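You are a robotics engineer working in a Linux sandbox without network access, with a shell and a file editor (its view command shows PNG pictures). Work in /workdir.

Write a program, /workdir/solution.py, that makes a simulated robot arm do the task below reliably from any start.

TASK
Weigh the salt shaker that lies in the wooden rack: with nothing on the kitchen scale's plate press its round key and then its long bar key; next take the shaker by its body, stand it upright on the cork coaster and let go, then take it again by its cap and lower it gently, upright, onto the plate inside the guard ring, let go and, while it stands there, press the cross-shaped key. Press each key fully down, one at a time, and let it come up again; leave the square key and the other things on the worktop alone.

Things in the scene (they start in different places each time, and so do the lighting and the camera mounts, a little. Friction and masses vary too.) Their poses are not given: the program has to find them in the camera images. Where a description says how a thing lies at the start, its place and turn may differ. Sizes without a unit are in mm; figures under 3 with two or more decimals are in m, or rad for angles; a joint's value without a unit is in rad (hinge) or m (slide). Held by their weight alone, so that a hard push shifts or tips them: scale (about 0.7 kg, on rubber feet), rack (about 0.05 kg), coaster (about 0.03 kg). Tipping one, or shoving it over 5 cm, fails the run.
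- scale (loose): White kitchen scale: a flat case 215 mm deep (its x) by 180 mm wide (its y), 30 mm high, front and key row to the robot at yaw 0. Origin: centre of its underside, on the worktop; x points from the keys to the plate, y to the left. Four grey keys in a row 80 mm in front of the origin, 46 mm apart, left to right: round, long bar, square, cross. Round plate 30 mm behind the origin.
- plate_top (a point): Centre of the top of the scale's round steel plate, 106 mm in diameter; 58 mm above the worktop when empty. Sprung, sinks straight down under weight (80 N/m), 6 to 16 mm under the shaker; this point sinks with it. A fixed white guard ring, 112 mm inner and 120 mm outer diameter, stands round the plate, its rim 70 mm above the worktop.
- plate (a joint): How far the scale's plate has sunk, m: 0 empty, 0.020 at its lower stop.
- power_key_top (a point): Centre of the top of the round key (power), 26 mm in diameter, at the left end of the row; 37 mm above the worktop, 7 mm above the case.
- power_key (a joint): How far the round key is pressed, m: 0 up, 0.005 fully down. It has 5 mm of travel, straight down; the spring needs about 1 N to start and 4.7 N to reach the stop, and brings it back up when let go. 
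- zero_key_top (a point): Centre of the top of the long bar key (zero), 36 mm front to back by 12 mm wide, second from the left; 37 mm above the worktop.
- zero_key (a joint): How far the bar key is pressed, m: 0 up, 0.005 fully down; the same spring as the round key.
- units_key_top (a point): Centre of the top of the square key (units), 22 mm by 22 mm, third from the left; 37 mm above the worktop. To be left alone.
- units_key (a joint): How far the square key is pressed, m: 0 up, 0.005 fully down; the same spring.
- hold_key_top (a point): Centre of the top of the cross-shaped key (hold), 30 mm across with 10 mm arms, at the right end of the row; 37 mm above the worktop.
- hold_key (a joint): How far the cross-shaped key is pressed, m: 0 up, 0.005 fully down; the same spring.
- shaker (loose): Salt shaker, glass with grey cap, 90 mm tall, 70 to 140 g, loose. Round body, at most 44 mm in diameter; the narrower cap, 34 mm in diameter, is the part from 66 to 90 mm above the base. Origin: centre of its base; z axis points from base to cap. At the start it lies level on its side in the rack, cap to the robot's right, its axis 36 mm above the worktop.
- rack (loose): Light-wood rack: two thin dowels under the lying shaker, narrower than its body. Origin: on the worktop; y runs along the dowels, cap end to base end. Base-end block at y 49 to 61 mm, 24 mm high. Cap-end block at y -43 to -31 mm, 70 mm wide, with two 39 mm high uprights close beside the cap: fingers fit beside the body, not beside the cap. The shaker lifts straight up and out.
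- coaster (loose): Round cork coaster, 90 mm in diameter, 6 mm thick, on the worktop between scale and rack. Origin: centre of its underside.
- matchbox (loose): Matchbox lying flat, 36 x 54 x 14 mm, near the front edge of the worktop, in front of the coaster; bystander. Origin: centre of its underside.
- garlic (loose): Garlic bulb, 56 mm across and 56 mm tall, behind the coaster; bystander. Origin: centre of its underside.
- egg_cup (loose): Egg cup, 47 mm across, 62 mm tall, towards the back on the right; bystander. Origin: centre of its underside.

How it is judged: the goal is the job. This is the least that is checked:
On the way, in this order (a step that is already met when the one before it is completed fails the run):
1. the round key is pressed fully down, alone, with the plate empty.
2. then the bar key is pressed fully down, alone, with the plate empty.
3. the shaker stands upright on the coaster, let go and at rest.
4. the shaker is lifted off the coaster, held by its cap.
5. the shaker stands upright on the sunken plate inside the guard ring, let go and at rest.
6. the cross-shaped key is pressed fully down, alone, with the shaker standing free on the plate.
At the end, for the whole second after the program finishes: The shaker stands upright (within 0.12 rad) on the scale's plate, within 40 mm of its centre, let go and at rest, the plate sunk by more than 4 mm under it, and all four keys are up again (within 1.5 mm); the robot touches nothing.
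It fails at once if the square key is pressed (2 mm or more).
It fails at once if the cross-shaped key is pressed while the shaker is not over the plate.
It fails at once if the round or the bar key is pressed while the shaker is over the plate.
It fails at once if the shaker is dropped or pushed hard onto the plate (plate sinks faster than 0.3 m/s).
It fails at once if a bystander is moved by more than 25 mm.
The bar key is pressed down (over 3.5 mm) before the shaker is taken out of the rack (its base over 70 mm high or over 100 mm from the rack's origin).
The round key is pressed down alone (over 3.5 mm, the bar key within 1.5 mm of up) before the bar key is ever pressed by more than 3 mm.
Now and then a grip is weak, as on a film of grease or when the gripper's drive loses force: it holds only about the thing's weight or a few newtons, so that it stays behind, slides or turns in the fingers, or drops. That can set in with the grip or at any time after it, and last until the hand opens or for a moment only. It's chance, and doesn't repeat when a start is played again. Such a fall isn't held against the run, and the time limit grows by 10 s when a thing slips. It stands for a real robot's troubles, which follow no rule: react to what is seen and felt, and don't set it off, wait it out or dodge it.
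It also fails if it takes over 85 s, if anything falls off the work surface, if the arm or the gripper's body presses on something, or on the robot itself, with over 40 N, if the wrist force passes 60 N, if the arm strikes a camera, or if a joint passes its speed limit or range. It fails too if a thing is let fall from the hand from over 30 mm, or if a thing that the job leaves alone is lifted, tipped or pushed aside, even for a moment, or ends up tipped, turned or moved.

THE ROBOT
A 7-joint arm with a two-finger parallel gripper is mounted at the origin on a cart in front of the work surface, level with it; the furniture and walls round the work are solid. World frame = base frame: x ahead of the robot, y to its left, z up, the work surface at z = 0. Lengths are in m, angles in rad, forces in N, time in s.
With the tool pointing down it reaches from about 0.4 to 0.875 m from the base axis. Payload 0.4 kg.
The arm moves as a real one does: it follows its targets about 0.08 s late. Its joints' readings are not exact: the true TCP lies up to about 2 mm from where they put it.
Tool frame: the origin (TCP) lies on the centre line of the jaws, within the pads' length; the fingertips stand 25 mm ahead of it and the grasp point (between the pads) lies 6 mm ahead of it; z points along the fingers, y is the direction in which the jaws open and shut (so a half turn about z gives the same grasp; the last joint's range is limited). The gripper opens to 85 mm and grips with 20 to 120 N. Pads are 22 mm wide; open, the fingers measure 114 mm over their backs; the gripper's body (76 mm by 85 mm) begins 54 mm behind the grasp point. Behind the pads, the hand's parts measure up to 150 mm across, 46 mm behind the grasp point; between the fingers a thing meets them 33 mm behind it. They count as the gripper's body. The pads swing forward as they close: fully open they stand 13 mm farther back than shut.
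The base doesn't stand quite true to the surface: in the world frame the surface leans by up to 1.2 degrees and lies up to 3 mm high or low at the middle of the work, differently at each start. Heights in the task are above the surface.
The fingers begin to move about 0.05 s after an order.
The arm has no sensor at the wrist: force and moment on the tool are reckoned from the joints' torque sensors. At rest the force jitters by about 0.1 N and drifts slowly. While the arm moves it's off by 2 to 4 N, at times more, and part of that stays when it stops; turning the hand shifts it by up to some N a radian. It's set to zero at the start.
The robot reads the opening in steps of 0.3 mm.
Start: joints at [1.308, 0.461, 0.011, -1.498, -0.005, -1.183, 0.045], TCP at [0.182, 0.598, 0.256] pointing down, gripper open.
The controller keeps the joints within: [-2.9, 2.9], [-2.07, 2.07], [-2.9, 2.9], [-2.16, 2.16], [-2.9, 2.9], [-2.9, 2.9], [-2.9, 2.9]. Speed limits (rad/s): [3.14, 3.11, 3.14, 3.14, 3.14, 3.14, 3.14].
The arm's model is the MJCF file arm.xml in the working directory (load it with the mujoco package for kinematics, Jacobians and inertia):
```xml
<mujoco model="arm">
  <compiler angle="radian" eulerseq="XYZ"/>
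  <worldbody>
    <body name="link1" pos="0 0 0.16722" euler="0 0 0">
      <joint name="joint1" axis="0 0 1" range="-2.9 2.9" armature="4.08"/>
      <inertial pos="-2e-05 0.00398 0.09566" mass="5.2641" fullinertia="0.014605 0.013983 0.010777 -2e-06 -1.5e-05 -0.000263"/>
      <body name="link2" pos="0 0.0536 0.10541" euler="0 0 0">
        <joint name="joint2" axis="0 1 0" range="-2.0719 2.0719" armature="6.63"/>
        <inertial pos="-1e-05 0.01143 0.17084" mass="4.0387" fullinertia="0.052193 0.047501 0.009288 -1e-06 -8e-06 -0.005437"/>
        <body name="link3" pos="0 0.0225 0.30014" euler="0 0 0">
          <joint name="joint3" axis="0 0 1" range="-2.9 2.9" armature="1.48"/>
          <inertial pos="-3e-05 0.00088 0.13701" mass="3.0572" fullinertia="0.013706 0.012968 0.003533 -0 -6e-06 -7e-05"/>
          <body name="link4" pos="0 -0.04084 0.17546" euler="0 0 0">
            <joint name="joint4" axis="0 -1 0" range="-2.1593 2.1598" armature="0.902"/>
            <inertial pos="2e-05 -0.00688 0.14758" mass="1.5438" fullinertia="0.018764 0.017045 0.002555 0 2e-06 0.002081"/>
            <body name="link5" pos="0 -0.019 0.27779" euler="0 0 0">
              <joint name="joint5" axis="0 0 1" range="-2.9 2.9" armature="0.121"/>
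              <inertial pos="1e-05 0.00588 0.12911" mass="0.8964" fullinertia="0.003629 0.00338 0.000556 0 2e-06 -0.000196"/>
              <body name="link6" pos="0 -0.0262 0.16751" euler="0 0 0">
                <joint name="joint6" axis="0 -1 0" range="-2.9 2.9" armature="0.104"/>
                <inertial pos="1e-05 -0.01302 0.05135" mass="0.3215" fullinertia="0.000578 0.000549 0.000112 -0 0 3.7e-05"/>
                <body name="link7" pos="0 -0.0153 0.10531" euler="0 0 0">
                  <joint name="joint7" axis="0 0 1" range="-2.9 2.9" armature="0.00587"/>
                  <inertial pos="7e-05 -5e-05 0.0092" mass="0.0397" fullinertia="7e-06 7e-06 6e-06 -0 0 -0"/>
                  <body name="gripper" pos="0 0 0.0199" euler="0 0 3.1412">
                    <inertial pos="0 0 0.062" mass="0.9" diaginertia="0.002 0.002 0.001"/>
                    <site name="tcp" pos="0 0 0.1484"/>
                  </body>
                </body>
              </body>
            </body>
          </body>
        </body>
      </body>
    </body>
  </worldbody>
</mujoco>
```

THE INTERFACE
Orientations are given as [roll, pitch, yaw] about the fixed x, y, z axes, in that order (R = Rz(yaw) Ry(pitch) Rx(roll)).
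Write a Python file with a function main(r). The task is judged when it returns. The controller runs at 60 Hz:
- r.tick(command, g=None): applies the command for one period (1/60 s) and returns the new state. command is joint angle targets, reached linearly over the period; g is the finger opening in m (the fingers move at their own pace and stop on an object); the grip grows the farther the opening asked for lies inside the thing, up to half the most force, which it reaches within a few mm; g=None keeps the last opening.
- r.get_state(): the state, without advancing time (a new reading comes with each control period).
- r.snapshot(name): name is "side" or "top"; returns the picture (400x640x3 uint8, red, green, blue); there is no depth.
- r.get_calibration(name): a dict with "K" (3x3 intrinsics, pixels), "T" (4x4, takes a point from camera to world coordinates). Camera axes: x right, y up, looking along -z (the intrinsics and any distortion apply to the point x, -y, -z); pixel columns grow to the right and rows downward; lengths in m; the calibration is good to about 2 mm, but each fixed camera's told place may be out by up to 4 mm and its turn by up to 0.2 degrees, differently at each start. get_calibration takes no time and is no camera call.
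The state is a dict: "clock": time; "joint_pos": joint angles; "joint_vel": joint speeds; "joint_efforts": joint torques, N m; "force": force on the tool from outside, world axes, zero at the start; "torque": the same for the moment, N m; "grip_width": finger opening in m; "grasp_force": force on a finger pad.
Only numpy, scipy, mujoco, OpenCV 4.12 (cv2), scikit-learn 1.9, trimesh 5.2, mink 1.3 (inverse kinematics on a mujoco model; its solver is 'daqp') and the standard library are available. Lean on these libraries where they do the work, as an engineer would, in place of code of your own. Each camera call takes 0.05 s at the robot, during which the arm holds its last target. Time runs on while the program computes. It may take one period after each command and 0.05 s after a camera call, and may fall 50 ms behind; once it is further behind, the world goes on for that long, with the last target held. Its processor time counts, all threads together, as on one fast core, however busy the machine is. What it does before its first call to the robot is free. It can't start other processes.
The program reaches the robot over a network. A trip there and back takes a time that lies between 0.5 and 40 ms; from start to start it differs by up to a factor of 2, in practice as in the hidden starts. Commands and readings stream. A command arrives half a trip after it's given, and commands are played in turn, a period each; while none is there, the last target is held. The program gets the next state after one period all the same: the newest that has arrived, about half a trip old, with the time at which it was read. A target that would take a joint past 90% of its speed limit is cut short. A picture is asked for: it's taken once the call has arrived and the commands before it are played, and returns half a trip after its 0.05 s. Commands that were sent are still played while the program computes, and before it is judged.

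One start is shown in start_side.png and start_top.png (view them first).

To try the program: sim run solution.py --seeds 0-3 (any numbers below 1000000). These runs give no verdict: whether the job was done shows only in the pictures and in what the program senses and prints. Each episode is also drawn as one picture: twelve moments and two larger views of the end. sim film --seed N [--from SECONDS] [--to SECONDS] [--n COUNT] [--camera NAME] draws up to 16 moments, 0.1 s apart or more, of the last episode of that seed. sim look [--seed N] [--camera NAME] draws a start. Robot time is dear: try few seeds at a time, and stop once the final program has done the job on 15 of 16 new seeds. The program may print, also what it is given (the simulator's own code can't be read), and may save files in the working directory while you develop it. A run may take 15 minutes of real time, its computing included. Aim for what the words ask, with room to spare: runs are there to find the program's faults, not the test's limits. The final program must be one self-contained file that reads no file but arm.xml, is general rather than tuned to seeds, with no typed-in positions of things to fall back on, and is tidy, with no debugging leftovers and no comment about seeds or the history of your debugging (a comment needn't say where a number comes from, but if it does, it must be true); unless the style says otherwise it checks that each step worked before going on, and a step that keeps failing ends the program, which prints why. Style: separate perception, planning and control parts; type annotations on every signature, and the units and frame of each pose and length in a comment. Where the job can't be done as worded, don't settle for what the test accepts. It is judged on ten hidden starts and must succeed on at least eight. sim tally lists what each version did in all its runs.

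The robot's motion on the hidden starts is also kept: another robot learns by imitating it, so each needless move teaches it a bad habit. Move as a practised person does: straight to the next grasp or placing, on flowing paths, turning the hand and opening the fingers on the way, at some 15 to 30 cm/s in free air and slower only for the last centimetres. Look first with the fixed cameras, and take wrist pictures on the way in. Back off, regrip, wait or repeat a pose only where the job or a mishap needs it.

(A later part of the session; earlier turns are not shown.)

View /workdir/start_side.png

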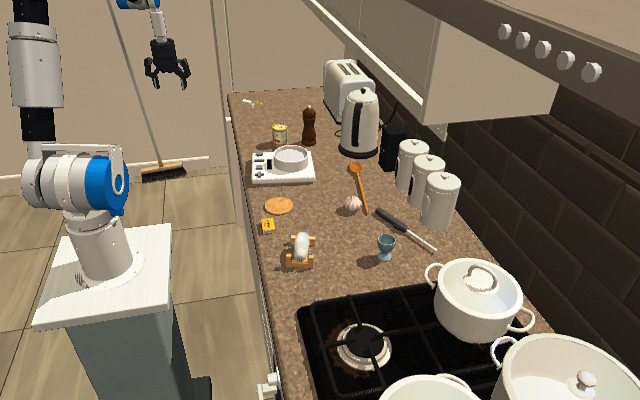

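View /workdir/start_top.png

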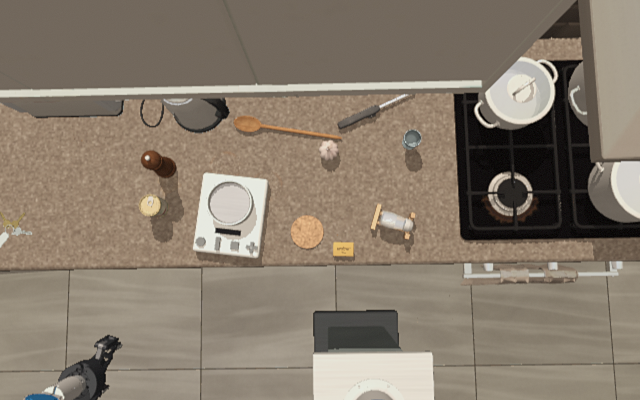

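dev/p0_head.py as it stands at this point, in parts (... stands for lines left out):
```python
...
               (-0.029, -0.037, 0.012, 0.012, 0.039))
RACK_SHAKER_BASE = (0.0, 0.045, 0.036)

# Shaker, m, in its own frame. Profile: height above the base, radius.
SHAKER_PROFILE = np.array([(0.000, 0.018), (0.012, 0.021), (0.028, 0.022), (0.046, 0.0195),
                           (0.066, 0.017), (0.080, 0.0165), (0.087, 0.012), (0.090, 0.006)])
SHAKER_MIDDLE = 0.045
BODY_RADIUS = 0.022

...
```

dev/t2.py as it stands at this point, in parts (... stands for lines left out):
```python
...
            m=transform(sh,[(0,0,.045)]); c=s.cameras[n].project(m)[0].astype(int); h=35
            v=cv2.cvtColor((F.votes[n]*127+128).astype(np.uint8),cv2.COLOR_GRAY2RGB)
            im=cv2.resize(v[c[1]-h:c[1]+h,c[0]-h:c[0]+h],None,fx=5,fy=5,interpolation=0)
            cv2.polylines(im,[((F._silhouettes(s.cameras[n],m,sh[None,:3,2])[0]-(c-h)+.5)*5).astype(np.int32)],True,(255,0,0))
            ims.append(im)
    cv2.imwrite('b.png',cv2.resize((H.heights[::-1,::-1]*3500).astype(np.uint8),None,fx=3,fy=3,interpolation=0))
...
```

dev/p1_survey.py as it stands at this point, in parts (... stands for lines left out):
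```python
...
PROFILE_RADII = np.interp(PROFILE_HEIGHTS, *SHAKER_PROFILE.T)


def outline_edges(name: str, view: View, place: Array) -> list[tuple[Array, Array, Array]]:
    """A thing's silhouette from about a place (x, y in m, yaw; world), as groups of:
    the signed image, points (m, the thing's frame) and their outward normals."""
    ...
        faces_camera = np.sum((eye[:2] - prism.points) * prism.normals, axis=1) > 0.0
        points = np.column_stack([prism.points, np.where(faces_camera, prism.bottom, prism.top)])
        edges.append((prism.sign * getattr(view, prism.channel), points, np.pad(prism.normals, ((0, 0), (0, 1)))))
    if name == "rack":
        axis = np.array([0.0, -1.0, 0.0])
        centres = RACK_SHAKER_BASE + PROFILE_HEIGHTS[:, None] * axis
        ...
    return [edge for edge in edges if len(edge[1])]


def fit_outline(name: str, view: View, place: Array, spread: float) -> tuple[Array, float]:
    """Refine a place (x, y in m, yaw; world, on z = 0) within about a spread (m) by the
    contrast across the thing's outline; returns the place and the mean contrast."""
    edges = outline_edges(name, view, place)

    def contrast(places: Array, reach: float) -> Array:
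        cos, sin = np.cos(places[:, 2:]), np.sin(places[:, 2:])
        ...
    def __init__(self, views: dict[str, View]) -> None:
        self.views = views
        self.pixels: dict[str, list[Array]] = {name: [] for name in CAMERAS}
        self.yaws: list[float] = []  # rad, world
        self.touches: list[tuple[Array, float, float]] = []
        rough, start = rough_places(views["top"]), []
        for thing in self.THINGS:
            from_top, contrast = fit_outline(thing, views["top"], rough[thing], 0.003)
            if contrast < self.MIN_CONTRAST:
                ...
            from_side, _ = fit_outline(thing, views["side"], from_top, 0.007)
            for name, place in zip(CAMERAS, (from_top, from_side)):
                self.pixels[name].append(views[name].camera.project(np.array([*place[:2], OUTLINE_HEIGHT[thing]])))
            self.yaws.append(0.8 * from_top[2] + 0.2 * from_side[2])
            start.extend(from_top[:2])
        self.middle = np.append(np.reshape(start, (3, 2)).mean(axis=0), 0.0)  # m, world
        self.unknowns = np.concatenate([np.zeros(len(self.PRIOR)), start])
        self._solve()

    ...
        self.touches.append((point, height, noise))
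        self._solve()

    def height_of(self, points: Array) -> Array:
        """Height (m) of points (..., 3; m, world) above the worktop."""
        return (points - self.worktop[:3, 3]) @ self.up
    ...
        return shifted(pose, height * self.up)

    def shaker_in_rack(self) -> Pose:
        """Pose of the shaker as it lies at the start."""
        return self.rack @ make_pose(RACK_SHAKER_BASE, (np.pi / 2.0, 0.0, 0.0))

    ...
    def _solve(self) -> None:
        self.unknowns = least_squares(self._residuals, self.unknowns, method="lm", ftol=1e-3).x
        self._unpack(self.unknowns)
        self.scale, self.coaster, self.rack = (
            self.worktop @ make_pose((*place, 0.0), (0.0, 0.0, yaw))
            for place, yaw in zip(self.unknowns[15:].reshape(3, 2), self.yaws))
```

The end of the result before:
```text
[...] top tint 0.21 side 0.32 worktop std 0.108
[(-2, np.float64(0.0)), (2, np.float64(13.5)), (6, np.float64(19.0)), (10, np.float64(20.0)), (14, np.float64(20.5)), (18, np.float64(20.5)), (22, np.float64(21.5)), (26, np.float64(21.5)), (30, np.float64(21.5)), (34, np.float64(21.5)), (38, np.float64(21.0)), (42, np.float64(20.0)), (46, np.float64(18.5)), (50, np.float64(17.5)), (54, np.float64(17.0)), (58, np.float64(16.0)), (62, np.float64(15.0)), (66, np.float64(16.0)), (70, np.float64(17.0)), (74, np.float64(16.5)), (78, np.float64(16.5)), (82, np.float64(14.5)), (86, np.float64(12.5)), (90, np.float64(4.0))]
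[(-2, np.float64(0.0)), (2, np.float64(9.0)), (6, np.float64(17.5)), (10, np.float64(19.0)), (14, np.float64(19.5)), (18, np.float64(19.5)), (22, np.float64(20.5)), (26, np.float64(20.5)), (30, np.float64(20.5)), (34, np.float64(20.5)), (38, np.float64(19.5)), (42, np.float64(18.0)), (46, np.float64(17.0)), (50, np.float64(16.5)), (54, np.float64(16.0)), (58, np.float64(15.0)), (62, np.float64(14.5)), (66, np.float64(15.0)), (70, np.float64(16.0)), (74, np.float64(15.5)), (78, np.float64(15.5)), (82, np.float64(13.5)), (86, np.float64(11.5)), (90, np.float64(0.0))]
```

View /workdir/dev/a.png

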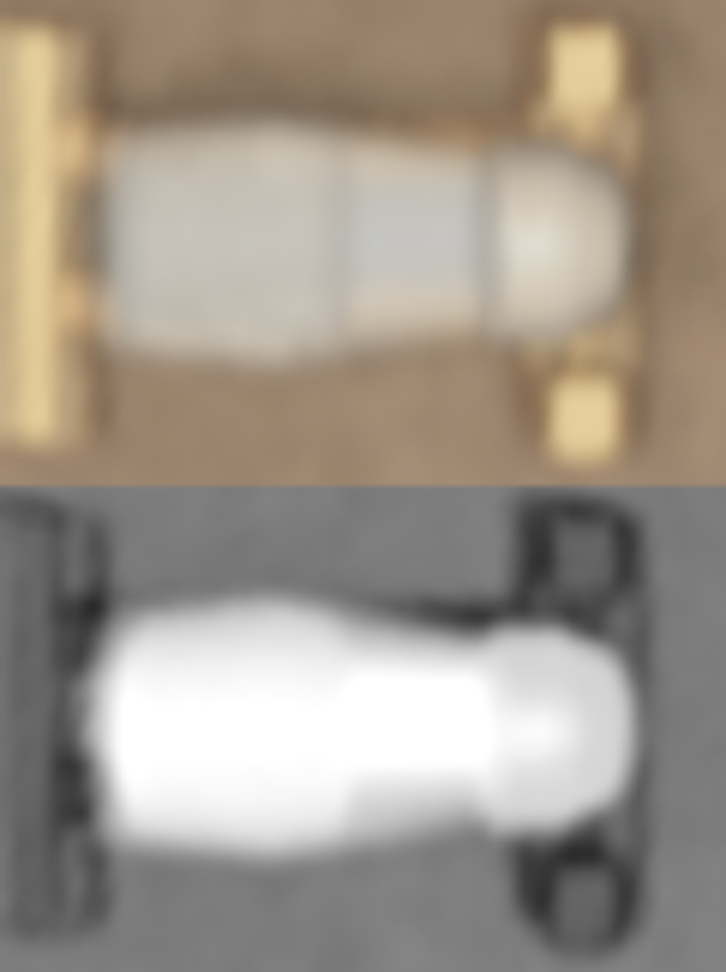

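```bash
cd /workdir/dev; python - <<'E'
s=open('p0_head.py').read()
a=s.index("SHAKER_PROFILE = ");b=s.index("SHAKER_MIDDLE =")
s=s[:a]+'''BODY_PROFILE = np.array([(0.000, 0.0185), (0.028, 0.022), (0.064, 0.0155)])
CAP_PROFILE = np.array([(0.065, 0.0165), (0.078, 0.0165), (0.086, 0.0125), (0.090, 0.005)])
SHAKER_PROFILE = np.vstack([BODY_PROFILE, CAP_PROFILE])
'''+s[b:]
s=s.replace("Profile: height","Profiles: height")
open('p0_head.py','w').write(s)
s=open('p2_shaker.py').read()
a=s.index("        other = ((np.abs");b=s.index("        heights[from_coaster <")
s=s[:a]+'''        elsewhere = (off_case > 0.015) & (from_coaster > COASTER_RADIUS + 0.01) & (np.linalg.norm(on_rack, axis=-1) > 0.08)
        past_edge = cells[..., 0] > SEARCH_X[0] + 0.05
        flat = tint < -0.1  # matchbox and wooden spoon
        tall = past_edge & np.where(flat, light < -0.5, (tint > 0.07) | (light > 0.22))
        flat, tall = (cv2.morphologyEx((mask & elsewhere).astype(np.uint8), cv2.MORPH_OPEN, np.ones((3, 3), np.uint8))
                      for mask in (flat, tall))
        heights = np.maximum(flat * self.FLAT_BYSTANDER, tall * self.TALL_BYSTANDER)

'''+s[b:]
s=s.replace("    PALE = 0.09  # tint\n    MIN_FILL = 0.25  # mean vote inside a silhouette that is believed\n",'''    PIECES = ((BODY_PROFILE, 1.0), (CAP_PROFILE, 1.0), (BODY_PROFILE[-1:], -1.0))  # convex, less their overlap
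    PALE = {"top": 0.065, "side": 0.14}  # tint
''')
s=s.replace('''self.PALE) / 0.05, -1.0, 1.0)''','''self.PALE[name]) / 0.05, -1.0, 1.0)''').replace("first.tint > self.PALE - 0.03","first.tint > self.PALE[name] - 0.02")
s=s.replace('''        votes = np.where(view.light < -0.45, np.minimum(votes, 0.0), votes)
        for low, high in hand_boxes(opening):
''','''        votes = np.minimum(votes, np.clip((view.light + 0.45) / 0.1, -1.0, 1.0))
        for low, high in hand_boxes(opening)[:2]:  # the pads are as pale as the shaker
''')
s=s.replace('''camera: Camera, middles: Array, axes: Array) -> Array:
        """Outlines (n, corners, 2; pixels) for the shaker's middles (n, 3; m) and unit axes (world)."""
        heights, radii = SHAKER_PROFILE.T
        rings = camera.project(middles[:, None] + (heights - SHAKER_MIDDLE)[:, None] * axes[:, None])
''','''camera: Camera, middles: Array, axes: Array) -> Iterable[tuple[Array, float]]:
        """Each piece's outlines (n, corners, 2; pixels) and sign, for the shaker's middles
        (n, 3; m) and unit axes in the world frame."""
''')
a=s.index("        reach = self.DIR");b=s.index("    def _score")
s=s[:a]+'''        bulge = np.sum(rim * self.DIRECTIONS, axis=-1)[..., None]
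        for profile, sign in self.PIECES:
            heights, radii = profile.T
            rings = camera.project(middles[:, None] + (heights - SHAKER_MIDDLE)[:, None] * axes[:, None])
            outermost = np.argmax(self.DIRECTIONS @ rings.transpose(0, 2, 1) + bulge * radii, axis=-1)[..., None]
            yield np.take_along_axis(rings, outermost, axis=1) + radii[outermost] * rim, sign

'''+s[b:]
a=s.index("            corners = self._sil");b=s.index("        return total, area")
s=s[:a]+'''            for corners, sign in self._silhouettes(self.survey.cameras[name], middles, axes):
                sides = np.roll(corners, -1, axis=1) - corners
                sums = sample(row_sums, corners + 0.21 * sides) + sample(row_sums, corners + 0.79 * sides)
                total += sign * np.sum(sums * sides[..., 1], axis=1) / 2.0
                area += sign * np.sum((corners + sides / 2.0)[..., 0] * sides[..., 1], axis=1)
'''+s[b:]
s=s.replace("circle(0.0, 0.0, 1.0, 24)[1]","circle(0.0, 0.0, 1.0, 20)[1]")
s=s.replace("steps = np.linspace(-0.036, 0.036, 7)","steps = np.linspace(-0.028, 0.028, 5)")
open('p2_shaker.py','w').write(s)
s=open('t2.py').read()
s=s.replace("[((F._silhouettes(s.cameras[n],m,sh[None,:3,2])[0]-(c-h)+.5)*5).astype(np.int32)]","[((o[0]-(c-h)+.5)*5).astype(np.int32) for o,_ in F._silhouettes(s.cameras[n],m,sh[None,:3,2])]")
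open('t2.py','w').write(s)
E
cat > p3_plan.py <<'E'
# ======================================================================================
# Planning
# ======================================================================================

PERIOD = 1.0 / 60.0  # s
FAST, BRISK, SLOW, TOUCHING = 0.30, 0.18, 0.06, 0.025  # m/s
TURN_RATE = 1.3  # rad/s
BUMP_FORCE = 12.0  # N
SHUT, CAP_OPENING, BODY_OPENING = 0.0, 0.064, 0.074  # m
BODY_HOLD = 0.044  # m above the shaker's base: just over its centre of mass, so a slip rights it
BODY_SLANT = np.radians(55.0)  # between the hand and the shaker's axis, hand at the cap end
CAP_HOLD = 0.069  # m above the shaker's base, of the fingertips
POINT_DOWN = make_pose(rotvec=(np.pi / np.sqrt(2.0), np.pi / np.sqrt(2.0), 0.0))  # jaws along x
HALF_TURN = make_pose(rotvec=(0.0, 0.0, np.pi))


@dataclass
class Waypoint:
    pose: Pose  # of the TCP
    speed: float = FAST  # m/s on the leg that leads here
    blend: float = 0.0  # m before and after it over which the corner is rounded
    opening: float | None = None  # m, ordered as that leg begins
    touch_force: float = BUMP_FORCE  # N; an upward jump of this much on that leg ends the move


class Trajectory:
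    """Waypoints as one smooth motion, sampled each period."""

    WINDOW = np.hanning(21) / np.hanning(21).sum()

    def __init__(self, start: Pose, waypoints: list[Waypoint]) -> None:
        self.waypoints = waypoints
        points, legs = self._rounded(start)
        steps = np.diff(points, axis=0)
        speeds = np.array([waypoint.speed for waypoint in waypoints])[legs[1:]]
        durations = np.maximum(np.linalg.norm(steps[:, :3], axis=1) / speeds,
                               2.0 * np.linalg.norm(steps[:, 3:], axis=1) / TURN_RATE)
        times = np.concatenate([[0.0], np.cumsum(durations + 1e-6)])
        margin = len(self.WINDOW) // 2
        ticks = np.arange(1 - margin, times[-1] / PERIOD + margin) * PERIOD
        samples = np.column_stack([np.interp(ticks, times, column) for column in points.T])
        self.samples = convolve1d(samples, self.WINDOW, axis=0, mode="nearest")
        self.legs = legs[np.minimum(np.searchsorted(times, ticks), len(legs) - 1)]
        self.end = len(ticks) - 1

    def _rounded(self, start: Pose) -> tuple[Array, Array]:
        """Points (position in m and quaternion, world) with rounded corners, and the leg of each."""
        poses = np.array([start] + [waypoint.pose for waypoint in self.waypoints])
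        quaternions = Rotation.from_matrix(poses[:, :3, :3]).as_quat()
        flips = np.where(np.sum(quaternions[1:] * quaternions[:-1], axis=1) < 0.0, -1.0, 1.0)
        quaternions[1:] *= np.cumprod(flips)[:, None]
        knots = np.hstack([poses[:, :3, 3], quaternions])
        lengths = np.linalg.norm(np.diff(knots[:, :3], axis=0), axis=1) + 1e-6
        blends = np.array([0.0] + [waypoint.blend for waypoint in self.waypoints[:-1]] + [0.0])
        room = 1.0 / np.maximum(lengths, blends[:-1] + blends[1:])
        t = np.linspace(0.0, 1.0, 13)[:, None]
        points, legs = [knots[:1]], [0]
        for index in range(1, len(knots) - 1):
            corner = knots[index]
            before = corner + (knots[index - 1] - corner) * blends[index] * room[index - 1]
            after = corner + (knots[index + 1] - corner) * blends[index] * room[index]
            points.append((1 - t) ** 2 * before + 2 * t * (1 - t) * corner + t ** 2 * after)
            legs += 7 * [index - 1] + 6 * [index]
        return np.vstack(points + [knots[-1:]]), np.array(legs + [len(knots) - 2])

    def at(self, tick: float) -> tuple[Pose, Waypoint]:
        """The TCP's pose after a number of periods, and the waypoint it is heading for."""
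        index = min(int(tick), self.end - 1)
        point = self.samples[index] + (tick - index) * (self.samples[index + 1] - self.samples[index])
        return make_pose(point[:3], Rotation.from_quat(point[3:]).as_rotvec()), self.waypoints[self.legs[index]]


class Kinematics:
    """The arm's forward and inverse kinematics; the spare freedom keeps the elbow up."""

    def __init__(self) -> None:
        model = mujoco.MjModel.from_xml_path("arm.xml")
        self.configuration = mink.Configuration(model)
        self.tool = mink.FrameTask("tcp", "site", position_cost=1.0, orientation_cost=0.3)
        self.elbow = mink.PostureTask(model, cost=np.array([0, 0, 0.003, 0, 0, 0, 0]), gain=0.1)
        self.elbow.set_target(np.zeros(model.nq))
        self.limits = [mink.ConfigurationLimit(model, min_distance_from_limits=0.02)]

    def forward(self, joints: Array) -> Pose:
        """The TCP's pose at joint angles (rad)."""
        self.configuration.update(joints)
        return self.configuration.get_transform_frame_to_world("tcp", "site").as_matrix()

    def inverse(self, pose: Pose, joints: Array, iterations: int = 2) -> Array:
        """Joint angles (rad) near those given that put the TCP at a pose."""
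        self.configuration.update(joints)
        self.tool.set_target(mink.SE3.from_matrix(pose))
        for _ in range(iterations):
            step = mink.solve_ik(self.configuration, [self.tool, self.elbow], 1.0, "daqp",
                                 damping=1e-5, limits=self.limits)
            self.configuration.integrate_inplace(step, 1.0)
        return self.configuration.q

    def can_follow(self, trajectory: Trajectory, joints: Array) -> bool:
        """Whether the arm can follow a trajectory from joint angles (rad), within its limits."""
        for tick in range(trajectory.end % 10, trajectory.end + 1, 10):
            pose, before = trajectory.at(tick)[0], joints
            joints = self.inverse(pose, joints)
            reached = self.forward(joints)
            if (np.linalg.norm(reached[:3, 3] - pose[:3, 3]) > 0.003 or turn_between(reached, pose) > 0.03
                    or np.max(np.abs(joints - before)) > 2.7 * 10 * PERIOD):
                return False
        return True


class Planner:
    """Chooses grasps and paths. Each plan starts from the arm's joint targets (rad)."""

    SHOULDER = np.array([0.0, 0.0, 0.273])  # m, world
    WRIST_REACH = (0.445, 0.88)  # m from the shoulder
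    LOOKOUT = make_pose((0.31, 0.24, 0.25)) @ POINT_DOWN  # hand out of both cameras' way

    def __init__(self, kinematics: Kinematics, survey: Survey) -> None:
        self.kinematics, self.survey = kinematics, survey
        self.heights = HeightMap(survey)

    # ---- keys

    def key_pose(self, key: str, hand: Pose) -> Pose:
        """The TCP's pose with shut fingertips on a key, leaning only as far as the elbow needs."""
        top = self.survey.scale @ make_pose((KEY_X, KEY_Y[key], KEY_TOP)) @ POINT_DOWN
        top = min(top, top @ HALF_TURN, key=lambda pose: turn_between(pose, hand))
        lean = max(0.0, self.WRIST_REACH[0] + 0.01 - np.hypot(*top[:2, 3])) / (WRIST_BACK + FINGERTIP)
        top[:3, :3] = make_pose(rotvec=lean * unit(np.cross(self.survey.up, top[:3, 3])))[:3, :3] @ top[:3, :3]
        return top @ make_pose((0.0, 0.0, -FINGERTIP))

    def to_key(self, joints: Array, key: str) -> Trajectory:
        """From afar, from the next key or from the shaker's cap, onto a key and through its travel."""
        raised, hand = self.survey.raised, self.kinematics.forward(joints)
        top = self.key_pose(key, hand)
        above = float((hand[:3, 3] - top[:3, 3]) @ self.survey.up)
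        if above < 0.01:
            way = [Waypoint(raised(hand, 0.024), BRISK, 0.018), Waypoint(raised(top, 0.019), BRISK, 0.012)]
        elif np.linalg.norm(transform(np.linalg.inv(self.survey.scale), hand[:3, 3])[:2] - (PLATE_X, 0.0)) < RING_OUTER:
            way = [Waypoint(raised(hand, 0.042), BRISK, 0.012),
                   Waypoint(raised(top, above + 0.042), FAST, 0.08, SHUT)]
        else:
            over = raised(top, 0.06)
            way = [Waypoint(self._round_base(hand, over), FAST, 0.3, SHUT), Waypoint(over, FAST, 0.045)]
        doubt = 0.006 if self.survey.touches else 0.012
        return Trajectory(hand, way + [Waypoint(raised(top, doubt), BRISK),
                                       Waypoint(raised(top, -KEY_TRAVEL - 0.008), 0.035)])

    # ---- shaker

    def to_body(self, joints: Array, shaker: Pose) -> Trajectory:
        """To a hold on the shaker's body, slanted so that the hand can then stand it up."""
        hand, up = self.kinematics.forward(joints), self.survey.up
        standing = self.is_upright(shaker, 0.4)
        spins = np.radians(np.arange(0, 360, 15) if standing else (0, 180, 12, -12, 168, 192, 25, -25, 155, 205))
        options = []
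        for spin, slant, (hold, short, opening) in itertools.product(
                spins, np.radians((55, 65) if standing else (55, 65, 45, 90, 110)),
                ((BODY_HOLD, 0.001, BODY_OPENING), (BODY_HOLD, 0.007, BODY_OPENING), (BODY_HOLD, 0.007, 0.058),
                 (BODY_HOLD - 0.012, 0.007, 0.058))):
            grasp = (shaker @ make_pose((0.0, 0.0, hold), (0.0, 0.0, spin)) @ make_pose(rotvec=(slant, 0.0, 0.0))
                     @ POINT_DOWN @ make_pose((0.0, 0.0, -GRASP_POINT - short)))
            if grasp[:3, 2] @ up < -0.35:
                cost = (2.0 * abs(slant - BODY_SLANT) + 1.5 * (slant > 1.3) + 2.0 * abs(grasp[:3, 1] @ up)
                        + 20.0 * (short + BODY_HOLD - hold + BODY_OPENING - opening))
                options += [(cost, grasp, opening), (cost, grasp @ HALF_TURN, opening)]
        return self._choose(joints, options, "the shaker's body", lambda grasp, opening: self._reach(hand, grasp, opening))

    def to_cap(self, joints: Array, shaker: Pose) -> Trajectory:
        """To a hold from above on the standing shaker's cap."""
        hand = self.kinematics.forward(joints)
        tips = self._level_at(transform(shaker, (0.0, 0.0, CAP_HOLD + FINGERTIP)))
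        options = [(0.0, pose @ POINT_DOWN, CAP_OPENING) for pose in self._spun(tips, hand[:3, 1])]

        def path(grasp: Pose, opening: float) -> list[Waypoint]:
            if np.linalg.norm(hand[:3, 3] - grasp[:3, 3]) > 0.08:
                return self._reach(hand, grasp, opening)
            # The open fingers are still round the shaker: they swing up along it.
            swing = self._between(hand, grasp)
            return [Waypoint(self.survey.raised(swing, 0.02), BRISK, 0.04), Waypoint(grasp, BRISK, 0.0, opening)]

        return self._choose(joints, options, "the shaker's cap", path)

    def to_coaster(self, joints: Array, in_hand: Pose, standing: bool) -> Trajectory:
        """Carries the shaker (pose in the tool frame) down onto the coaster: standing, or else lying
        with its cap to the right, for a better hold."""
        hand, up = self.kinematics.forward(joints), self.survey.up
        middle = transform(in_hand, (0.0, 0.0, SHAKER_MIDDLE))
        centre = transform(self.survey.coaster, (0.0, 0.0, COASTER_TOP + (SHAKER_MIDDLE if standing else BODY_RADIUS)))
        options = []
        for frame in self._spun(self._level_at(centre), hand[:3, 1]):
            if standing:
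                axis, cost = up, 0.0
            else:
                axis = frame[:3, 1] * np.sign(frame[:3, 1] @ (0.0, -1.0, 0.0))
                cost = 3.0 * angle_between(axis, np.array([0.0, -1.0, 0.0]))
            pose = make_pose(centre)
            pose[:3, :3] = Rotation.align_vectors([axis, frame[:3, 0]], [in_hand[:3, 2], (0, 1, 0)], [np.inf, 1])[0].as_matrix()
            if pose[:3, 2] @ up < -0.25:
                options.append((cost, pose @ make_pose(-middle), 0.06))

        def path(down: Pose, _: float) -> list[Waypoint]:
            raised = self.survey.raised
            if np.linalg.norm(hand[:3, 3] - down[:3, 3]) < 0.04 and turn_between(hand, down) < 0.8:
                way = [Waypoint(raised(hand, 0.02), BRISK, 0.012), Waypoint(raised(down, 0.02), BRISK, 0.006)]
            else:
                way = self._over(hand, down, 0.066, 0.04) + [Waypoint(raised(down, 0.026), BRISK)]
            return way + [Waypoint(raised(down, 0.006), SLOW, touch_force=6.0),
                          Waypoint(raised(down, -0.012), TOUCHING, touch_force=3.5)]

        return self._choose(joints, options, "the coaster", path)

    def to_plate(self, joints: Array, in_hand: Pose) -> Trajectory:
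        """Carries the shaker (pose in the tool frame) over the guard ring and sinks the plate with it."""
        raised, hand = self.survey.raised, self.kinematics.forward(joints)
        base = (hand @ in_hand)[:3, 3]
        down = shifted(hand, transform(self.survey.scale, (PLATE_X, 0.0, PLATE_TOP)) - base)
        over_ring = RING_TOP + 0.026  # m above the worktop, of the shaker's base
        lift = over_ring - float(self.survey.height_of(base))
        room = np.linalg.norm(down[:2, 3] - hand[:2, 3]) - RING_OUTER - BODY_RADIUS
        return Trajectory(hand, [Waypoint(raised(hand, lift), FAST, np.clip(0.7 * room, 0.01, 0.08)),
                                 Waypoint(raised(down, over_ring - PLATE_TOP), FAST, 0.028),
                                 Waypoint(raised(down, 0.008), 0.12, touch_force=6.0),
                                 Waypoint(raised(down, -PLATE_SINK), 0.045, touch_force=5.0)])

    # ---- elsewhere

    def upward(self, joints: Array, height: float, speed: float = BRISK) -> Trajectory:
        """Straight up by a height (m) at a speed (m/s)."""
        hand = self.kinematics.forward(joints)
        return Trajectory(hand, [Waypoint(self.survey.raised(hand, height), speed)])

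    def away(self, joints: Array, goal: Pose) -> Trajectory:
        """Up, clear of everything, and off to a pose from which the worktop can be seen."""
        hand = self.kinematics.forward(joints)
        clear = self.survey.raised(hand, max(0.01, 0.19 - float(self.survey.height_of(hand[:3, 3]))))
        options = [(0.0, goal @ make_pose(rotvec=(0.0, 0.0, spin)), BODY_OPENING) for spin in (0.0, np.pi, 1.6, -1.6)]
        return self._choose(joints, options, "the lookout", lambda pose, opening: [
            Waypoint(clear, FAST, 0.04, opening), Waypoint(self._round_base(clear, pose), FAST, 0.3), Waypoint(pose)])

    def is_upright(self, shaker: Pose, tolerance: float) -> bool:
        """Whether the shaker's axis points up, within a tolerance (rad)."""
        return angle_between(shaker[:3, 2], self.survey.up) < tolerance

    def standing_at(self, base: Array) -> Pose:
        """Pose of the shaker standing on whatever lies under a point (m, world)."""
        floor = float(self.heights.under(base[None])[0])
        return self._level_at(base + (floor - self.survey.height_of(base)) * self.survey.up)

    # ---- helpers

    def _level_at(self, position: Array) -> Pose:
        """A frame at a position (m, world), turned as the worktop is."""
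        return shifted(self.survey.worktop, position - self.survey.worktop[:3, 3])

    @staticmethod
    def _spun(frame: Pose, heading: Array) -> list[Pose]:
        """A frame spun about its z axis in steps, the first with its x axis along a heading (world)."""
        first = np.arctan2(heading @ frame[:3, 1], heading @ frame[:3, 0])
        return [frame @ make_pose(rotvec=(0.0, 0.0, first + spin)) for spin in np.radians(np.arange(0, 360, 15))]

    @staticmethod
    def _between(a: Pose, b: Pose) -> Pose:
        """The pose halfway between two poses."""
        return make_pose((a[:3, 3] + b[:3, 3]) / 2.0, Rotation.from_matrix([a[:3, :3], b[:3, :3]]).mean().as_rotvec())

    def _round_base(self, a: Pose, b: Pose) -> Pose:
        """The pose halfway between two poses, moved out so that the way does not cut in towards the base."""
        pose = self._between(a, b)
        pose[:2, 3] = unit(pose[:2, 3]) * (np.hypot(*a[:2, 3]) + np.hypot(*b[:2, 3])) / 2.0
        return pose

    def _over(self, start: Pose, goal: Pose, headroom: float, least: float) -> list[Waypoint]:
        """An arch between two poses with the TCP a headroom (m) over whatever lies between,
        and at least a height (m) over each of them."""
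        line = np.linspace(start[:3, 3], goal[:3, 3], 30)
        corridor = line[:, None] + np.pad(circle(0.0, 0.0, 0.04, 12)[0], ((0, 0), (0, 1)))
        level = float(self.heights.under(corridor).max()) + headroom
        rise, fall = (max(least, level - float(self.survey.height_of(pose[:3, 3]))) for pose in (start, goal))
        return [Waypoint(self.survey.raised(start, rise), FAST, 0.6 * rise),
                Waypoint(self.survey.raised(goal, fall), FAST, 0.6 * fall)]

    def _reach(self, hand: Pose, grasp: Pose, opening: float) -> list[Waypoint]:
        """The way to a grasp, opening the fingers (m) as the hand goes."""
        rise, over = self._over(hand, grasp, 0.06, 0.07)
        over.opening = opening
        if self.survey.height_of(hand[:3, 3]) > 0.18:
            rise = Waypoint(self._round_base(hand, over.pose), FAST, 0.3, opening)
        return [rise, over, Waypoint(self.survey.raised(grasp, 0.015), BRISK), Waypoint(grasp, SLOW)]

    def _choose(self, joints: Array, options: list[tuple[float, Pose, float]], what: str,
                path: Callable[[Pose, float], list[Waypoint]]) -> Trajectory:
        """The path to the best option (cost, TCP pose, opening in m) that is clear and within reach."""
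        hand, ranked = self.kinematics.forward(joints), []
        hulls = {opening: np.vstack([box_points(*box, (5, 4, 9)) for size in (opening, 0.04) for box in hand_boxes(size)])
                 for opening in {option[2] for option in options}}
        for cost, pose, opening in options:
            wrist = np.linalg.norm(transform(pose, (0.0, 0.0, -WRIST_BACK)) - self.SHOULDER)
            if self.WRIST_REACH[0] < wrist < self.WRIST_REACH[1]:
                clearance = self.heights.clearance(transform(pose, hulls[opening]))
                if clearance > -0.015:
                    ranked.append((cost + 0.3 * turn_between(hand, pose) + 300.0 * max(0.0, 0.004 - clearance), pose, opening))
        for _, pose, opening in sorted(ranked, key=lambda option: option[0])[:40]:
            trajectory = Trajectory(hand, path(pose, opening))
            if self.kinematics.can_follow(trajectory, joints):
                return trajectory
        raise JobError(f"there is no clear way to {what}")


E
cat > p4_ctrl.py <<'E'
# ======================================================================================
# Control
# ======================================================================================

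class Outcome(Enum):
    ARRIVED = auto()
    TOUCHED = auto()  # stopped by a force from below
    SLIPPED = auto()  # the fingers closed further on what they held


class Arm:
    """Streams trajectories to the robot while watching force and grip."""

    SQUEEZE = 0.01  # m, opening ordered to grip
    LEAST_HELD = 0.02  # m, opening below which the hand is empty
    FIRM_GRIP = 25.0  # N on a pad
    KEY_FELT, KEY_HOME = 0.3, 3.2  # N on a pad; each of the two takes half of the key's force

    def __init__(self, robot: Any, kinematics: Kinematics) -> None:
        self.robot, self.kinematics = robot, kinematics
        self.state = robot.get_state()
        self.joints = np.array(self.state["joint_pos"])  # rad, targets
        self.opening = float(self.state["grip_width"])  # m, ordered
        self.held_width: float | None = None  # m
        self.upward_forces: deque[float] = deque([0.0], maxlen=12)  # N, world z

    @property
    def hand(self) -> Pose:
        """The TCP's measured pose."""
        return self.kinematics.forward(np.array(self.state["joint_pos"]))

    @property
    def width(self) -> float:
        """The fingers' measured opening (m)."""
        return float(self.state["grip_width"])

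    def _tick(self) -> None:
        self.state = self.robot.tick(self.joints, self.opening)
        self.upward_forces.append(float(self.state["force"][2]))

    def wait(self, seconds: float, until: Callable[[], bool] = lambda: False) -> None:
        """Hold still for a time (s), or until a condition is met."""
        for _ in range(round(seconds / PERIOD)):
            self._tick()
            if until():
                return

    def follow(self, trajectory: Trajectory, pace: Callable[[Pose], float] = lambda _: 1.0) -> Outcome:
        """Play a trajectory. pace gives the share of its speed for the TCP's target pose; 0 ends it."""
        tick, pose, brake = 0.0, trajectory.at(0.0)[0], 1.0
        while tick < trajectory.end:
            if brake < 1.0 or (self.held_width is not None and self.width < self.held_width - 0.003):
                brake -= 0.125
                if brake <= 0.0:
                    return Outcome.SLIPPED
            rate = brake * pace(pose)
            if rate == 0.0:
                return Outcome.TOUCHED
            tick, height = min(tick + rate, trajectory.end), pose[2, 3]
            pose, waypoint = trajectory.at(tick)
            if pose[2, 3] < height and self.upward_forces[-1] - min(self.upward_forces) > waypoint.touch_force:
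                self.joints = self.kinematics.inverse(self.hand, self.joints)  # the target leads the arm: take it back
                return Outcome.TOUCHED
            if waypoint.opening is not None:
                self.opening = waypoint.opening
            self.joints = self.kinematics.inverse(pose, self.joints)
            self._tick()
        return Outcome.ARRIVED if brake == 1.0 else Outcome.SLIPPED

    def press(self, trajectory: Trajectory) -> float:
        """Follow a trajectory onto a key, easing off towards its stop; returns the travel felt (m)."""
        first_felt = None  # m, world z of the TCP
        last_leg = trajectory.waypoints[-2].pose[2, 3] + 0.005

        def pace(target: Pose) -> float:
            nonlocal first_felt
            force = self.state["grasp_force"] if target[2, 3] < last_leg < trajectory.samples[:, 2].max() else 0.0
            if force > self.KEY_FELT and first_felt is None and self.hand[2, 3] < last_leg and started():
                first_felt = self.hand[2, 3]
            if first_felt is None:
                return 1.0
            to_go = target[2, 3] - (first_felt - KEY_TRAVEL + 0.0005)
            return 0.0 if force > self.KEY_HOME else float(np.clip(to_go / 0.002, 0.15, 1.0))

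        def started() -> bool:
            return np.linalg.norm(self.hand[:2, 3] - trajectory.samples[-1, :2]) < 0.005

        if self.follow(trajectory, pace) is not Outcome.TOUCHED or first_felt is None:
            return 0.0
        self.wait(0.12)
        return float(first_felt - self.hand[2, 3])

    def grip(self) -> bool:
        """Close on the shaker, once more if the pads' force is weak; returns whether it is held."""
        for last_try in (False, True):
            self.opening = self.SQUEEZE
            self.wait(0.7, lambda: self.state["grasp_force"] > self.FIRM_GRIP or self.width < self.LEAST_HELD)
            self.wait(0.07)
            if self.width < self.LEAST_HELD:
                return False
            if self.state["grasp_force"] > self.FIRM_GRIP or last_try:
                break
            self.release(self.width + 0.02)
        self.held_width = self.width
        return True

    def still_holds(self) -> bool:
        """After a slip: whether the fingers have come to rest on the shaker again."""
        self.wait(0.25)
        self.held_width = self.width if self.width > self.LEAST_HELD else None
        return self.held_width is not None

    def release(self, opening: float) -> None:
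        """Open to an opening (m) and wait until the pads are well clear."""
        clear = min(self.width + 0.02, opening - 0.002)
        self.opening, self.held_width = opening, None
        self.wait(0.6, lambda: self.width > clear)


# ======================================================================================
# The job
# ======================================================================================

class Job:
    """The steps in order, each checked, with the shaker found and taken again after a mishap."""

    KEY_TRIES, SHAKER_TRIES, SET_DOWN_TRIES = 3, 6, 3
    UPRIGHT = 0.2  # rad; let go within this, the shaker settles on its base
    SURE_FILL, LEAST_FILL = 0.7, 0.15  # mean vote in the shaker's silhouette

    def __init__(self, robot: Any) -> None:
        kinematics = Kinematics()
        self.robot = robot
        self.arm = Arm(robot, kinematics)
        self.home = self.arm.hand
        self.told = {name: Camera(*(np.array(robot.get_calibration(name)[part]) for part in "KT")) for name in CAMERAS}
        self.survey = Survey(self.look(CAMERAS))
        self.planner = Planner(kinematics, self.survey)
        self.stood_on_coaster = self.taken_by_cap = False

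    def run(self) -> None:
        self.press_key("round")
        self.press_key("bar")
        self.move_shaker()
        self.press_key("cross")
        self.arm.follow(self.planner.upward(self.arm.joints, 0.04))

    def look(self, names: Iterable[str]) -> dict[str, View]:
        images = {name: self.robot.snapshot(name) for name in names}
        return {name: View(image, self.told[name]) for name, image in images.items()}

    def finder(self, names: Iterable[str] = CAMERAS) -> ShakerFinder:
        return ShakerFinder(self.survey, self.look(names), self.arm.hand, self.arm.width)

    def press_key(self, key: str) -> None:
        """Press a key until its spring has been felt all the way to the stop."""
        for _ in range(self.KEY_TRIES):
            travel = self.arm.press(self.planner.to_key(self.arm.joints, key))
            if 0.7 * KEY_TRAVEL < travel < 1.5 * KEY_TRAVEL:
                self.survey.add_touch(transform(self.arm.hand, (0.0, 0.0, FINGERTIP)), KEY_TOP - KEY_TRAVEL, 0.001)
                print(f"{key} key pressed, {1000 * travel:.1f} mm of travel felt")
                return
            print(f"{key} key: {1000 * travel:.1f} mm of travel felt, looking again")
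            self.arm.follow(self.planner.away(self.arm.joints, self.home))
            self.survey.refit("scale", self.look(CAMERAS)["top"])
        raise JobError(f"the {key} key does not go down")

    def move_shaker(self) -> None:
        """From the rack by way of the coaster to the plate."""
        shaker = self.survey.shaker_in_rack()
        for _ in range(self.SHAKER_TRIES):
            try:
                if not (self.stood_on_coaster and self.planner.is_upright(shaker, self.UPRIGHT)):
                    shaker = self.stand_on_coaster(shaker)
                self.stand_on_plate(shaker)
                return
            except Mishap as mishap:
                print(f"{mishap}; looking for it")
                shaker = self.find_shaker()
            if self.planner.is_upright(shaker, self.UPRIGHT):
                self.stood_on_coaster |= np.linalg.norm(shaker[:2, 3] - self.survey.coaster[:2, 3]) < 0.022
                plate = transform(self.survey.scale, (PLATE_X, 0.0, PLATE_TOP))
                if self.taken_by_cap and np.linalg.norm(shaker[:2, 3] - plate[:2]) < 0.028:
                    print("the shaker stands on the plate")
                    return
        raise JobError("the shaker could not be brought to the plate")

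    def take(self, trajectory: Trajectory, shaker: Pose) -> Pose:
        """Go to the shaker and grip it; returns its pose in the tool frame."""
        if self.arm.follow(trajectory) is not Outcome.ARRIVED:
            raise Mishap("the hand met something on its way to the shaker")
        if not self.arm.grip():
            raise Mishap("the fingers closed beside the shaker")
        return np.linalg.inv(self.arm.hand) @ shaker

    def stand_on_coaster(self, shaker: Pose) -> Pose:
        """Take the shaker by its body and stand it on the coaster; returns its pose there."""
        arm, planner = self.arm, self.planner
        in_hand = self.take(planner.to_body(arm.joints, shaker), shaker)
        for _ in range(self.SET_DOWN_TRIES):
            can_stand = in_hand[2, 2] < -np.cos(np.radians(70.0))
            outcome = arm.follow(planner.to_coaster(arm.joints, in_hand, can_stand))
            if outcome is Outcome.SLIPPED and not arm.still_holds():
                raise Mishap("the shaker slipped out of the hand")
            finder = self.finder()
            in_hand = finder.in_hand(in_hand)
            shaker = arm.hand @ in_hand
            lowest = float(self.survey.height_of(transform(shaker, (0.0, 0.0, SHAKER_MIDDLE)))) - COASTER_TOP
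            on_coaster = np.linalg.norm(shaker[:2, 3] - self.survey.coaster[:2, 3]) < 0.022
            if outcome is Outcome.TOUCHED and not can_stand:
                raise Mishap("the shaker was laid down for a better hold")
            if on_coaster and planner.is_upright(shaker, self.UPRIGHT) and lowest < SHAKER_MIDDLE + 0.008:
                arm.release(BODY_OPENING)
                self.stood_on_coaster = True
                print(f"shaker on the coaster, let go at {angle_between(shaker[:3, 2], self.survey.up):.2f} rad of tilt")
                return planner.standing_at(transform(shaker, (0.0, 0.0, SHAKER_MIDDLE / 2.0)))
            print(f"the shaker has moved in the hand, {angle_between(shaker[:3, 2], self.survey.up):.2f} rad of tilt")
        raise Mishap("the shaker will not stay upright in the hand")

    def stand_on_plate(self, shaker: Pose) -> None:
        """Take the standing shaker by its cap and stand it on the plate."""
        arm, planner = self.arm, self.planner
        in_hand = self.take(planner.to_cap(arm.joints, shaker), shaker)
        self.taken_by_cap = True
        outcome = arm.follow(planner.to_plate(arm.joints, in_hand))
        if outcome is Outcome.SLIPPED:
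            raise Mishap("the cap slipped out of the hand")
        plate = transform(self.survey.scale, (PLATE_X, 0.0, PLATE_TOP))
        if outcome is Outcome.TOUCHED:
            if np.linalg.norm((arm.hand @ in_hand)[:2, 3] - plate[:2]) > 0.015:
                raise Mishap("the shaker met something on its way to the plate")
            arm.follow(planner.upward(arm.joints, 0.02 - PLATE_SINK, SLOW))  # the plate is at its lower stop
        arm.wait(0.08)
        arm.release(CAP_OPENING)
        fill = self.finder(["side"]).fill(planner.standing_at((arm.hand @ in_hand)[:3, 3]))
        if fill < self.LEAST_FILL:
            raise Mishap("the shaker is not seen standing on the plate")
        print(f"shaker on the plate, seen with fill {fill:.2f}")

    def find_shaker(self) -> Pose:
        """Let go, get out of the cameras' way and return the shaker's pose once it is still."""
        self.arm.release(BODY_OPENING)
        for lookout, least_fill in ((Planner.LOOKOUT, self.SURE_FILL), (self.home, self.LEAST_FILL)):
            self.arm.follow(self.planner.away(self.arm.joints, lookout))
            finder = self.finder()
            shaker = finder.anywhere(self.planner.heights)
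            for _ in range(8):
                finder, before = self.finder(), shaker
                shaker = finder.anywhere(self.planner.heights)
                if np.linalg.norm(transform(shaker - before, (0.0, 0.0, SHAKER_MIDDLE))) < 0.002:
                    break
            if finder.fill(shaker) > least_fill:
                print(f"shaker found at {shaker[:3, 3].round(3)}, axis {shaker[:3, 2].round(2)}, fill {finder.fill(shaker):.2f}")
                self.survey.refit("rack", finder.views["top"])
                self.planner.heights = HeightMap(self.survey)
                if self.planner.is_upright(shaker, 0.4):
                    return self.planner.standing_at(transform(shaker, (0.0, 0.0, SHAKER_MIDDLE)))
                return shaker
        raise JobError("the shaker is nowhere to be seen")


def main(r: Any) -> None:
    try:
        Job(r).run()
    except JobError as error:
        print(f"stopped: {error}")
    else:
        print("done")
E
python - <<'E'
s=open('p1_survey.py').read()
s=s.replace('''    def height_of(''','''    def refit(self, thing: str, view: View) -> None:
        """Follow a thing that may have been nudged, in a new view from above."""
        index = self.THINGS.index(thing)
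        place, contrast = fit_outline(thing, view, self.places[index], 0.006, holds_shaker=False)
        if contrast > self.MIN_CONTRAST:
            self.nudges[index] = place - self.places[index]
            self._solve()

    def height_of(''')
s=s.replace("self.yaws: list[float] = []  # rad, world","self.places = np.zeros((3, 3))  # x, y (m) and yaw (rad) of each thing in the first view from above\n        self.nudges = np.zeros((3, 3))  # their changes since")
s=s.replace("rough, start = rough_places(views[\"top\"]), []\n        for thing in self.THINGS:","rough = rough_places(views[\"top\"])\n        for index, thing in enumerate(self.THINGS):")
s=s.replace('''            self.yaws.append(0.8 * from_top[2] + 0.2 * from_side[2])
            start.extend(from_top[:2])
''','''            self.places[index] = (*from_top[:2], 0.8 * from_top[2] + 0.2 * from_side[2])
''').replace("np.reshape(start, (3, 2)).mean(axis=0)","self.places[:, :2].mean(axis=0)").replace("np.zeros(len(self.PRIOR)), start]","np.zeros(len(self.PRIOR)), self.places[:, :2].ravel()]")
a=s.index("        self.scale, self.coaster, self.rack = (")
s=s[:a]+'''        places = np.column_stack([self.unknowns[15:].reshape(3, 2), self.places[:, 2]]) + self.nudges
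        self.scale, self.coaster, self.rack = (self.worktop @ make_pose((x, y, 0.0), (0.0, 0.0, yaw)) for x, y, yaw in places)


'''
s=s.replace("view: View, place: Array) -> list[tuple[Array, Array, Array]]","view: View, place: Array, holds_shaker: bool) -> list[tuple[Array, Array, Array]]").replace('if name == "rack":','if name == "rack" and holds_shaker:')
s=s.replace("place: Array, spread: float) -> tuple","place: Array, spread: float, holds_shaker: bool = True) -> tuple").replace("outline_edges(name, view, place)\n","outline_edges(name, view, place, holds_shaker)\n")
open('p1_survey.py','w').write(s)
s=open('p2_shaker.py').read()
s=s.replace("self.survey, self.hand = survey, hand","self.survey, self.views, self.hand = survey, views, hand")
s=s.replace("transform(self.survey.shaker_in_rack(), box","transform(self.survey.shaker_start, box")
open('p2_shaker.py','w').write(s)
s=open('p1_survey.py').read()
s=s.replace("self.places[:, :2].ravel()])\n        self._solve()\n","self.places[:, :2].ravel()])\n        self._solve()\n        self.shaker_start = self.shaker_in_rack()\n").replace("Pose of the shaker as it lies at the start.","Pose of the shaker as it lies in the rack.")
open('p1_survey.py','w').write(s)
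E
cat p0_head.py p1_survey.py p2_shaker.py p3_plan.py p4_ctrl.py > ../solution.py; cp ../solution.py per.py;  python t2.py
```

View /workdir/dev/a.png

```text
start [0.554 0.034 0.033] [ 0.142 -0.99   0.025] h 0.0324 fill 0.89 0.28
  exp [0.552 0.035 0.037] [ 0.157 -0.987 -0.014]
  exp [0.551 0.177 0.008]
oncoaster [0.552 0.178 0.096] [-0.004 -0.009 -1.   ] h 0.0931 fill 0.66 0.06
free [0.343 0.438 0.036] [ 0.897  0.439 -0.049] h 0.0288 fill 0.64 0.27
released [0.582 0.38  0.052] [ 0.005 -0.013  1.   ] h 0.0470 fill 0.51 0.01
end [0.441 0.495 0.022] [-0.988  0.152 -0.028] h 0.0148 fill 0.59 0.26
start [0.559 0.376 0.025] [-0.101 -0.989  0.107] h 0.0247 fill 0.87 0.29
  exp [0.557 0.377 0.036] [-0.069 -0.998  0.004]
  exp [0.517 0.102 0.004]
oncoaster [0.517 0.1   0.007] [0.002 0.05  0.999] h 0.0056 fill 0.70 0.05
free [0.519 0.104 0.093] [ 0.046  0.001 -0.999] h 0.0915 fill 0.73 0.33
released [ 0.575 -0.114  0.049] [0.005 0.003 1.   ] h 0.0470 fill 0.54 0.01
end [ 0.56  -0.215  0.068] [-0.966  0.237 -0.106] h 0.0663 fill 0.45 0.30
```

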